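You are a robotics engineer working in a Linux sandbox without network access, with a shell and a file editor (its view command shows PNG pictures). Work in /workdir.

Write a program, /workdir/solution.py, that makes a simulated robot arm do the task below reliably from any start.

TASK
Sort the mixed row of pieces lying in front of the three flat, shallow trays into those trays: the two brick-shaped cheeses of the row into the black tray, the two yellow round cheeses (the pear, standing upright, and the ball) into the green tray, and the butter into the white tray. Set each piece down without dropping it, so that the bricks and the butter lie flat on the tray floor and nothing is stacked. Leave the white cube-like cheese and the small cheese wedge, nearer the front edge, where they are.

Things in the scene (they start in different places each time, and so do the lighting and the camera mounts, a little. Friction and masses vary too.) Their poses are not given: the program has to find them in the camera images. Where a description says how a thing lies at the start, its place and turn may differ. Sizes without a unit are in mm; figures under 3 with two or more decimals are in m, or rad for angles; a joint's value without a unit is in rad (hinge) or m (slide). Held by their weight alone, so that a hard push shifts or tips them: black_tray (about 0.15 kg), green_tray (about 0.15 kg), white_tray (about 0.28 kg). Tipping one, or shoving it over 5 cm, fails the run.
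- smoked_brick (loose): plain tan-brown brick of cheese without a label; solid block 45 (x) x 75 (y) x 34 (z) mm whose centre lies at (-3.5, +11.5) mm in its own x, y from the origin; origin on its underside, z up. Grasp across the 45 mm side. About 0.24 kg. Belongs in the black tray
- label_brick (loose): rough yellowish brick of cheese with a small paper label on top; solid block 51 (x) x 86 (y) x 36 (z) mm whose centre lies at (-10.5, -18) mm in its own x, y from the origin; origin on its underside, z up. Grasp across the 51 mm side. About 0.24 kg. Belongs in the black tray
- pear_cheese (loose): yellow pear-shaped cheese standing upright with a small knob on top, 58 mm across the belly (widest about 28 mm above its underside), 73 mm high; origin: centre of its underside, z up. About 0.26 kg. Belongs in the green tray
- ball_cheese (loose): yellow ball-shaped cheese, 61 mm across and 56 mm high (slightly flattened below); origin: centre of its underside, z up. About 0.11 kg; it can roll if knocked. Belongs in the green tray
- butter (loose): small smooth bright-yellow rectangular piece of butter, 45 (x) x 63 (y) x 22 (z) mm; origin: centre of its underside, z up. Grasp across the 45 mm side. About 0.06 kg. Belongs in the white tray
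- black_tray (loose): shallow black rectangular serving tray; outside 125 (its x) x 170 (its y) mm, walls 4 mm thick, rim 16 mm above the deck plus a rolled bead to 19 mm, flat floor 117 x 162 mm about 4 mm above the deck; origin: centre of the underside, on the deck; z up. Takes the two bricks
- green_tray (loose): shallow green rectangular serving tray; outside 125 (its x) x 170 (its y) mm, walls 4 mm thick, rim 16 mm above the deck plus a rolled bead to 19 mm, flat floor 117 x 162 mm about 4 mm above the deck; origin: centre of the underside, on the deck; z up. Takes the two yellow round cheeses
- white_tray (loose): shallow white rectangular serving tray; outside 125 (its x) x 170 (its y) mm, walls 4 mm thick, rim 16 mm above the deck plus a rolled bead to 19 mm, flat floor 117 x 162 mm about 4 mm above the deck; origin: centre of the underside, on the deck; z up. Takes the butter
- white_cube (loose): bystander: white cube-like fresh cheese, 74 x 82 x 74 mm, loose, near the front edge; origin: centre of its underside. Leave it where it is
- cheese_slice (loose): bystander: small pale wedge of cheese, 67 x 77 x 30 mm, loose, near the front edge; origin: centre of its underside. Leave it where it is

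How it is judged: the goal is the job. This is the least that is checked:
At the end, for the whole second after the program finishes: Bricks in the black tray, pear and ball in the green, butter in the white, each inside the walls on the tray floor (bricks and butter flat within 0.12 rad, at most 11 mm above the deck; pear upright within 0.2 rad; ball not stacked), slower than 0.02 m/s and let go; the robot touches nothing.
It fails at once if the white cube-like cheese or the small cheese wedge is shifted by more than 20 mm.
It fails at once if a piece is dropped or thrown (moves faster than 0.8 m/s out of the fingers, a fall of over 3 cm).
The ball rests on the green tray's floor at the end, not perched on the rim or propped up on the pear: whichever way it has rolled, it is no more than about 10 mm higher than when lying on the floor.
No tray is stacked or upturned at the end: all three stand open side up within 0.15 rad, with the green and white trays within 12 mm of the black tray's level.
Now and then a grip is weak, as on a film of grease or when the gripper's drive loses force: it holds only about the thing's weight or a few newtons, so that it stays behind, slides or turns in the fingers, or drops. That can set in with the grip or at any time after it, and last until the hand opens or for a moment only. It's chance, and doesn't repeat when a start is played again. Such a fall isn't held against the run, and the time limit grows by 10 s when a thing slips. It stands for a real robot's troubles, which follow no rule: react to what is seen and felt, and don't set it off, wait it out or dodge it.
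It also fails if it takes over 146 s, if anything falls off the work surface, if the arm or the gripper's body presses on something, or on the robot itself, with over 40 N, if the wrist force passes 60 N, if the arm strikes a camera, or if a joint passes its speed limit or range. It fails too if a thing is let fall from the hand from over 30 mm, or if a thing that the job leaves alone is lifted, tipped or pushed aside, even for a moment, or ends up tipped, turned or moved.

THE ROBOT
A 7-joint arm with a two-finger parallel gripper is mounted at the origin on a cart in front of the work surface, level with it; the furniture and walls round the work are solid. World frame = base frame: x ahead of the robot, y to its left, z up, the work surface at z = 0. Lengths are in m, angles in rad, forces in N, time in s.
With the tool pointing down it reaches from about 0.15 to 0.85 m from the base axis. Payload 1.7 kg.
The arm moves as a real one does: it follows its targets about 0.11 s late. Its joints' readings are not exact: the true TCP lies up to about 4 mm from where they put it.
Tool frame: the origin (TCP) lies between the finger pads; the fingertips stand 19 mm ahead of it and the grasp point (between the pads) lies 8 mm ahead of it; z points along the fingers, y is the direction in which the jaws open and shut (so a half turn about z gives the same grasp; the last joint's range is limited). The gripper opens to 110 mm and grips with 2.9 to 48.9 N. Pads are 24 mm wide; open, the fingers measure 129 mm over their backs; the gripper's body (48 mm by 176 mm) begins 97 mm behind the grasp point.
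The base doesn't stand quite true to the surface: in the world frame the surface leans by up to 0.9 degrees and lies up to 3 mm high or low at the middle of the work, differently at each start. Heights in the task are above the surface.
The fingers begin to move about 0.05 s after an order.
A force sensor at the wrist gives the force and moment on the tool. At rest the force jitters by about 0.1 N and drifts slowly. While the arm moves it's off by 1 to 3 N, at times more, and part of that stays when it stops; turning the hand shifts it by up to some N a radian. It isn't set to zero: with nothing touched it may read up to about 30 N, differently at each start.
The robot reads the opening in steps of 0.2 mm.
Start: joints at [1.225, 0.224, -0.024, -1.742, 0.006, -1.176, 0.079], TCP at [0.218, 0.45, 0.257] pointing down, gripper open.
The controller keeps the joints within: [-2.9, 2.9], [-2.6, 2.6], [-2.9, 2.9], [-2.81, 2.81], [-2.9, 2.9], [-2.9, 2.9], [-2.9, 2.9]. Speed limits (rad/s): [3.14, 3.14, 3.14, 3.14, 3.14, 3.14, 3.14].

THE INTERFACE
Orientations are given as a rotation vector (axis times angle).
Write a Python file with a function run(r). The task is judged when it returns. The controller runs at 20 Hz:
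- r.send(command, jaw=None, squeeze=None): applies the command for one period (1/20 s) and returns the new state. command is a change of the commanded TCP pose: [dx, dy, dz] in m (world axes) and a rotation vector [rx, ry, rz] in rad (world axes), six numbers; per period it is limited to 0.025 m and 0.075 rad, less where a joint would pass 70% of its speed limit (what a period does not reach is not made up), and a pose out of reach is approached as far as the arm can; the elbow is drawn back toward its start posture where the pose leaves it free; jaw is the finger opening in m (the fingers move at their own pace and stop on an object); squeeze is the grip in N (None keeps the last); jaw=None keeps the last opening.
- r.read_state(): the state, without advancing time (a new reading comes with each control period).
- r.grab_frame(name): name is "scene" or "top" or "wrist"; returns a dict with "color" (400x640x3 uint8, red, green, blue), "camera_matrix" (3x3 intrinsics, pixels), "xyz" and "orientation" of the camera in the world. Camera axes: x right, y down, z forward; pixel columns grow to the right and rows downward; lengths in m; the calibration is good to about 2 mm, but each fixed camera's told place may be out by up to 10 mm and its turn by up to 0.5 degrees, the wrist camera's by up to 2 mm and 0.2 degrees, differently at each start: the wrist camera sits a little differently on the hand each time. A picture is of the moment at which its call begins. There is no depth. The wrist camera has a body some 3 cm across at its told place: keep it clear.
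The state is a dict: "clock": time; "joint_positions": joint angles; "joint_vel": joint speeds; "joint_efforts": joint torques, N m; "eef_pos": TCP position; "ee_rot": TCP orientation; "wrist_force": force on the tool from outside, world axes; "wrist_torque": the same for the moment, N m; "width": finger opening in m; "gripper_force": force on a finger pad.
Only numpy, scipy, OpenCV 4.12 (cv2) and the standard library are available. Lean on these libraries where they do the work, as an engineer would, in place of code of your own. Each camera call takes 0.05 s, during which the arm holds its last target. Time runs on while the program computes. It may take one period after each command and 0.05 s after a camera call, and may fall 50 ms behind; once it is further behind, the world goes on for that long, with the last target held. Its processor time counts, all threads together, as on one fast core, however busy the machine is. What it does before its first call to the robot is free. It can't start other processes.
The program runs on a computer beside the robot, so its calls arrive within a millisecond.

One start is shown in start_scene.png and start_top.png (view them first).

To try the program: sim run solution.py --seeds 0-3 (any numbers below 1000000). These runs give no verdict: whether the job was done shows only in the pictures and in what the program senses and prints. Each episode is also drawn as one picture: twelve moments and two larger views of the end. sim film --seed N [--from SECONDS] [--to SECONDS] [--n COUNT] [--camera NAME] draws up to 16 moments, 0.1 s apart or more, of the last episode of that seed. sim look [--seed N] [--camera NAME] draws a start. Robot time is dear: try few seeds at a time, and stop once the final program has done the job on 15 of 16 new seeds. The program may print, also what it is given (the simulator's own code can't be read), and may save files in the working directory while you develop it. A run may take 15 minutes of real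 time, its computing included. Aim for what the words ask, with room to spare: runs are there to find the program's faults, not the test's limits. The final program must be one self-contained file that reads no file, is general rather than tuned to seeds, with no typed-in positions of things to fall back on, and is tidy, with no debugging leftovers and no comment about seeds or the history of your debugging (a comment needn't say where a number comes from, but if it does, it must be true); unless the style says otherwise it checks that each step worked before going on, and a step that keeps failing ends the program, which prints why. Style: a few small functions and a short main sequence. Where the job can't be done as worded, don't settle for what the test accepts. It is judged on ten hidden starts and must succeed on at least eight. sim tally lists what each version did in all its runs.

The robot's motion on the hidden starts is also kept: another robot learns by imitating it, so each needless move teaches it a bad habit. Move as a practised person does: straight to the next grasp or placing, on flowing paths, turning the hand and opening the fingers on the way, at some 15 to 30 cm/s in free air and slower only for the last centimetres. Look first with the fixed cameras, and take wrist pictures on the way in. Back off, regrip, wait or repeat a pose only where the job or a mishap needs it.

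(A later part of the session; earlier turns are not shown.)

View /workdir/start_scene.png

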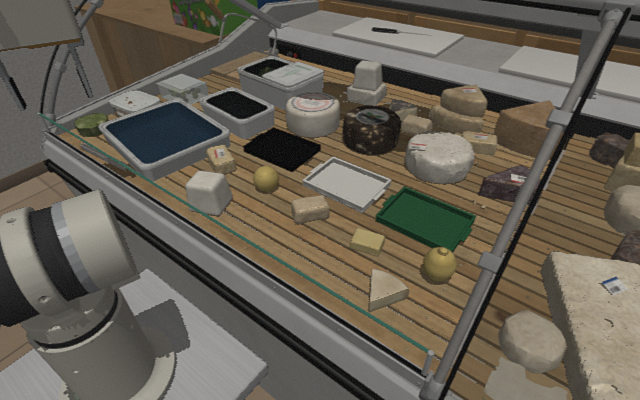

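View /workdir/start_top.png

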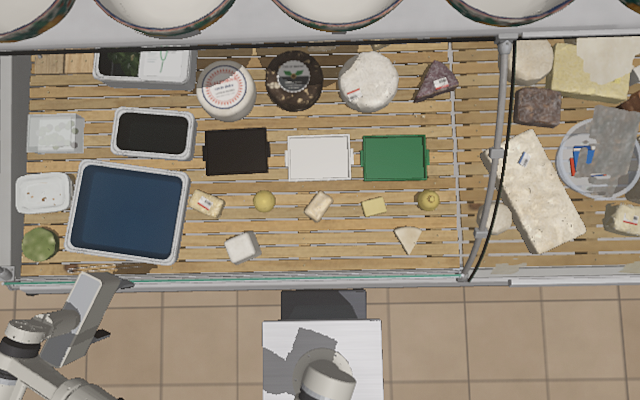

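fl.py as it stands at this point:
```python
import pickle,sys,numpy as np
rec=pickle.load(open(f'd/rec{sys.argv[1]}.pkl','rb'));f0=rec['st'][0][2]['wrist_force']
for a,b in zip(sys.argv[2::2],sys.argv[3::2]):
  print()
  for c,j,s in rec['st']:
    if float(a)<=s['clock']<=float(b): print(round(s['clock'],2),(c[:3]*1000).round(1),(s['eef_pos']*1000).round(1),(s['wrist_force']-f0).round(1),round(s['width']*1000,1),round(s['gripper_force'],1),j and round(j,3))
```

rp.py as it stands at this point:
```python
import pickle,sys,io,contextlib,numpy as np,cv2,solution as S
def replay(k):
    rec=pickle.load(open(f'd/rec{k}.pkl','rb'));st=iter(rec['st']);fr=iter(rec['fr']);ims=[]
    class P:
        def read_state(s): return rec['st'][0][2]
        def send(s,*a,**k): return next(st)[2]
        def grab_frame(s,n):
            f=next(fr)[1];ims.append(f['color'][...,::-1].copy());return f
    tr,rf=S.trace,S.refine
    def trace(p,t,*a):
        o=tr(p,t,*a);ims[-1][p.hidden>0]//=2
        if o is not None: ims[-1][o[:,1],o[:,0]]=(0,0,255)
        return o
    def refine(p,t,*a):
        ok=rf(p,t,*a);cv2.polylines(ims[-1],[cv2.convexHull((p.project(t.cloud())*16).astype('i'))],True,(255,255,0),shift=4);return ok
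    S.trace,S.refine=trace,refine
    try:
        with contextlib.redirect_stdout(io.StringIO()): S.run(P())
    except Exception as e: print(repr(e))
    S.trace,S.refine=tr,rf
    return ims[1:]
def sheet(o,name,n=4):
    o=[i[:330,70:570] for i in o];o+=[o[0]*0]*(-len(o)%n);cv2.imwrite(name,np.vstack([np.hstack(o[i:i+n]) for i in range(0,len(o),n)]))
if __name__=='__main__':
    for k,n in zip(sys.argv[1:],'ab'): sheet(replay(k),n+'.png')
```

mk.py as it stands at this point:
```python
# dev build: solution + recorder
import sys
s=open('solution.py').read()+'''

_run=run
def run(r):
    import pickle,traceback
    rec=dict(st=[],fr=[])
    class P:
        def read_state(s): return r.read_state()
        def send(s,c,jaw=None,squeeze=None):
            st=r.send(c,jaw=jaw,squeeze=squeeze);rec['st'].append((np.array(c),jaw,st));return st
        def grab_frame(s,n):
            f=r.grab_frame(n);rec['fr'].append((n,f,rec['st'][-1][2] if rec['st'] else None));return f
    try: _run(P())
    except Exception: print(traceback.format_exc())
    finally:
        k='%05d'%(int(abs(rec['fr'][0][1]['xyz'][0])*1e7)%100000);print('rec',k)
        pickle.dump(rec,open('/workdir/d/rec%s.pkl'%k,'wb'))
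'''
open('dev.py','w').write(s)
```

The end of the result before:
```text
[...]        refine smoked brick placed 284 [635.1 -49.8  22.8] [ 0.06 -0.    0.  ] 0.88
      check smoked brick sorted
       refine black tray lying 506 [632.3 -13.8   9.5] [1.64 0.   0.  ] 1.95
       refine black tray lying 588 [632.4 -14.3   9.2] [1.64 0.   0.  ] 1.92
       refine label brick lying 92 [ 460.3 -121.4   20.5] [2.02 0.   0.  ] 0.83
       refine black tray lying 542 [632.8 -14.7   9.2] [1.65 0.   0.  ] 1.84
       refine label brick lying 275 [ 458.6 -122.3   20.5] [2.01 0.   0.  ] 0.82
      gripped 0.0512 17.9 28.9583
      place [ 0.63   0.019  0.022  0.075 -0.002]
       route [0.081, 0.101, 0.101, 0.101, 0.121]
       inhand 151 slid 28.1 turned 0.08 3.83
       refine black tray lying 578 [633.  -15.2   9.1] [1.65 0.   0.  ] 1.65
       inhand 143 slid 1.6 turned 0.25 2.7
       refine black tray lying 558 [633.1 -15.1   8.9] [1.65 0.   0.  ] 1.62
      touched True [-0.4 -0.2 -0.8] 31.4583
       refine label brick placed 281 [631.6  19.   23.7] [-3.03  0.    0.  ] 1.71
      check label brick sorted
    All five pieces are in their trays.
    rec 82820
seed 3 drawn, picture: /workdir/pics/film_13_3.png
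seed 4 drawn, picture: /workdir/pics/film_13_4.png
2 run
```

View /workdir/pics/film_13_4.png

```bash
cd /workdir; python3 - <<'E'
s=open('rp.py').read()
s=s.replace("S.trace","S.nearby_outline").replace("o=tr(p,t,*a);","b,o=tr(p,t,*a);").replace("        return o\n","        return b,o\n")
s=s.replace("def read_state(s): return rec['st'][0][2]","def read_state(s): return rec.get('s0',rec['st'][0][2])")
s=s.replace("    for k,n in zip(sys.argv[1:],'ab'): sheet(replay(k),n+'.png')","    o=replay(sys.argv[1]);print(len(o));sheet(eval('o[%s]'%sys.argv[2]),'b.png')")
open('rp.py','w').write(s)
E
sed -i 's|def read_state(s): return r.read_state()|def read_state(s):\n            rec["s0"]=r.read_state();return rec["s0"]|' mk.py; python3 rp.py 82820 10:; python3 fl.py 82820 18.4 19.6
```

View /workdir/b.png

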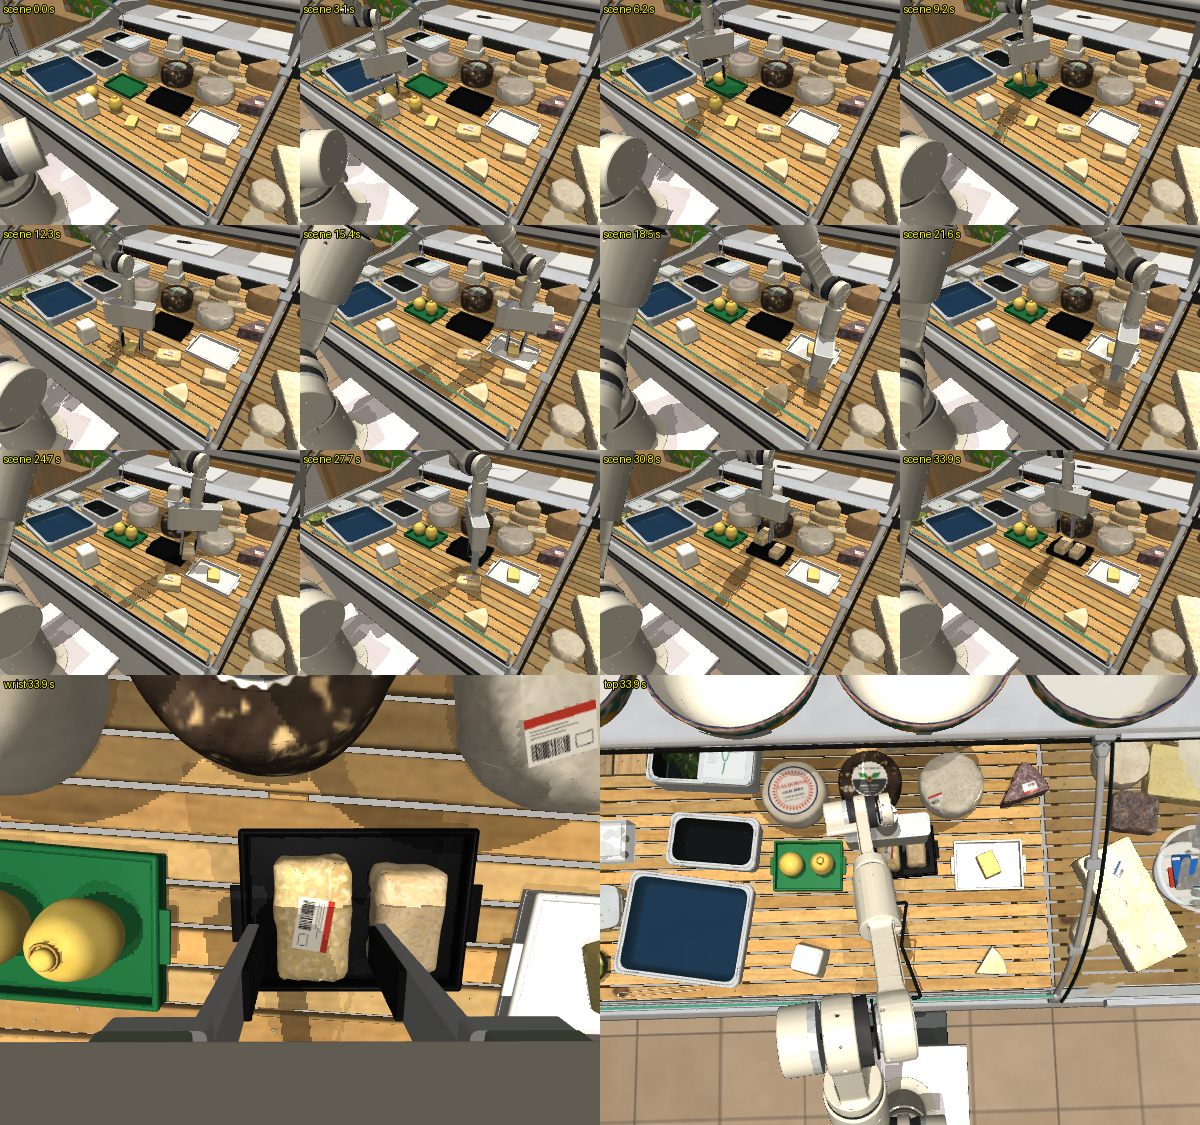

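```text
29

18.41 [0. 0. 0.] [ 467.8 -288.2   27.4] [ 0.1 -0.2  0.4] 67.1 0.0 0.0
18.46 [0. 0. 0.] [ 467.7 -288.1   27.3] [0.2 0.  0.2] 63.5 0.0 0.0
18.51 [0. 0. 0.] [ 467.8 -288.1   27.3] [ 0.8 -0.1  0.2] 57.1 0.0 0.0
18.56 [0. 0. 0.] [ 468.  -288.2   27.2] [ 0.3 -0.   0.1] 49.5 0.0 0.0
18.61 [0. 0. 0.] [ 468.1 -288.2   27.2] [0.2 0.2 1.6] 45.6 18.0 0.0
18.66 [0. 0. 0.] [ 468.1 -288.3   27.2] [-0.5  0.8  2. ] 45.6 18.0 0.0
18.71 [0.  0.  0.1] [ 468.1 -288.3   27.2] [-0.3  0.8  2.5] 45.6 18.0 None
18.76 [0.  0.  0.7] [ 468.1 -288.3   27.3] [-0.6  0.9  2.2] 45.6 18.0 None
18.81 [0.  0.  1.7] [ 468.1 -288.3   27.3] [ 0.1 -0.2 -1.7] 45.6 18.0 None
18.86 [0.  0.  3.1] [ 468.2 -288.3   27.6] [ 0.4 -0.3 -1.8] 45.6 18.0 None
18.91 [0.  0.  4.9] [ 467.9 -288.    28.5] [ 0.6 -0.2 -2.1] 45.6 18.0 None
18.96 [0.  0.  6.6] [ 467.5 -287.7   31.1] [ 0.4 -0.3 -2.5] 45.6 18.0 None
19.01 [0.1 0.1 7.9] [ 467.4 -287.7   35.7] [ 0.9  0.3 -2.4] 45.6 18.0 None
19.06 [0.4 0.5 8.4] [ 467.4 -287.7   42.2] [ 0.   0.2 -2.8] 45.6 18.0 None
19.11 [0.9 1.3 7.9] [ 467.8 -287.8   50.2] [ 0.2 -0.3 -3.2] 45.6 18.0 None
19.16 [1.7 2.4 6.6] [ 468.6 -287.6   58.7] [ 0.9 -0.2  0.1] 42.2 0.0 None
19.21 [2.7 3.7 4.9] [ 470.  -286.7   67. ] [-0.6 -0.7  1. ] 26.1 0.0 None
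19.26 [2.6 3.5 2.2] [ 472.  -284.8   74.1] [-0.4 -1.  -0. ] 10.9 0.0 None
19.31 [1.8 2.5 0.7] [ 474.6 -282.    79.3] [ 1.3 -1.2  0.8] 3.8 0.0 None
19.36 [0.8 1.  0.1] [ 477.1 -278.8   82.4] [0.2 0.7 1.2] 1.3 0.0 None
19.41 [0. 0. 0.] [ 479.  -276.1   83.8] [0.2 0.3 0.3] 0.4 0.0 None
19.46 [0. 0. 0.] [ 479.9 -274.3   84.2] [ 0.1  1.2 -0.3] 0.4 0.0 None
19.51 [0. 0. 0.] [ 480.1 -273.6   84.3] [0.2 0.2 0.2] 0.4 0.0 None
19.56 [0. 0. 0.] [ 479.8 -273.4   84.2] [0.6 0.  0.1] 0.4 0.0 None
```

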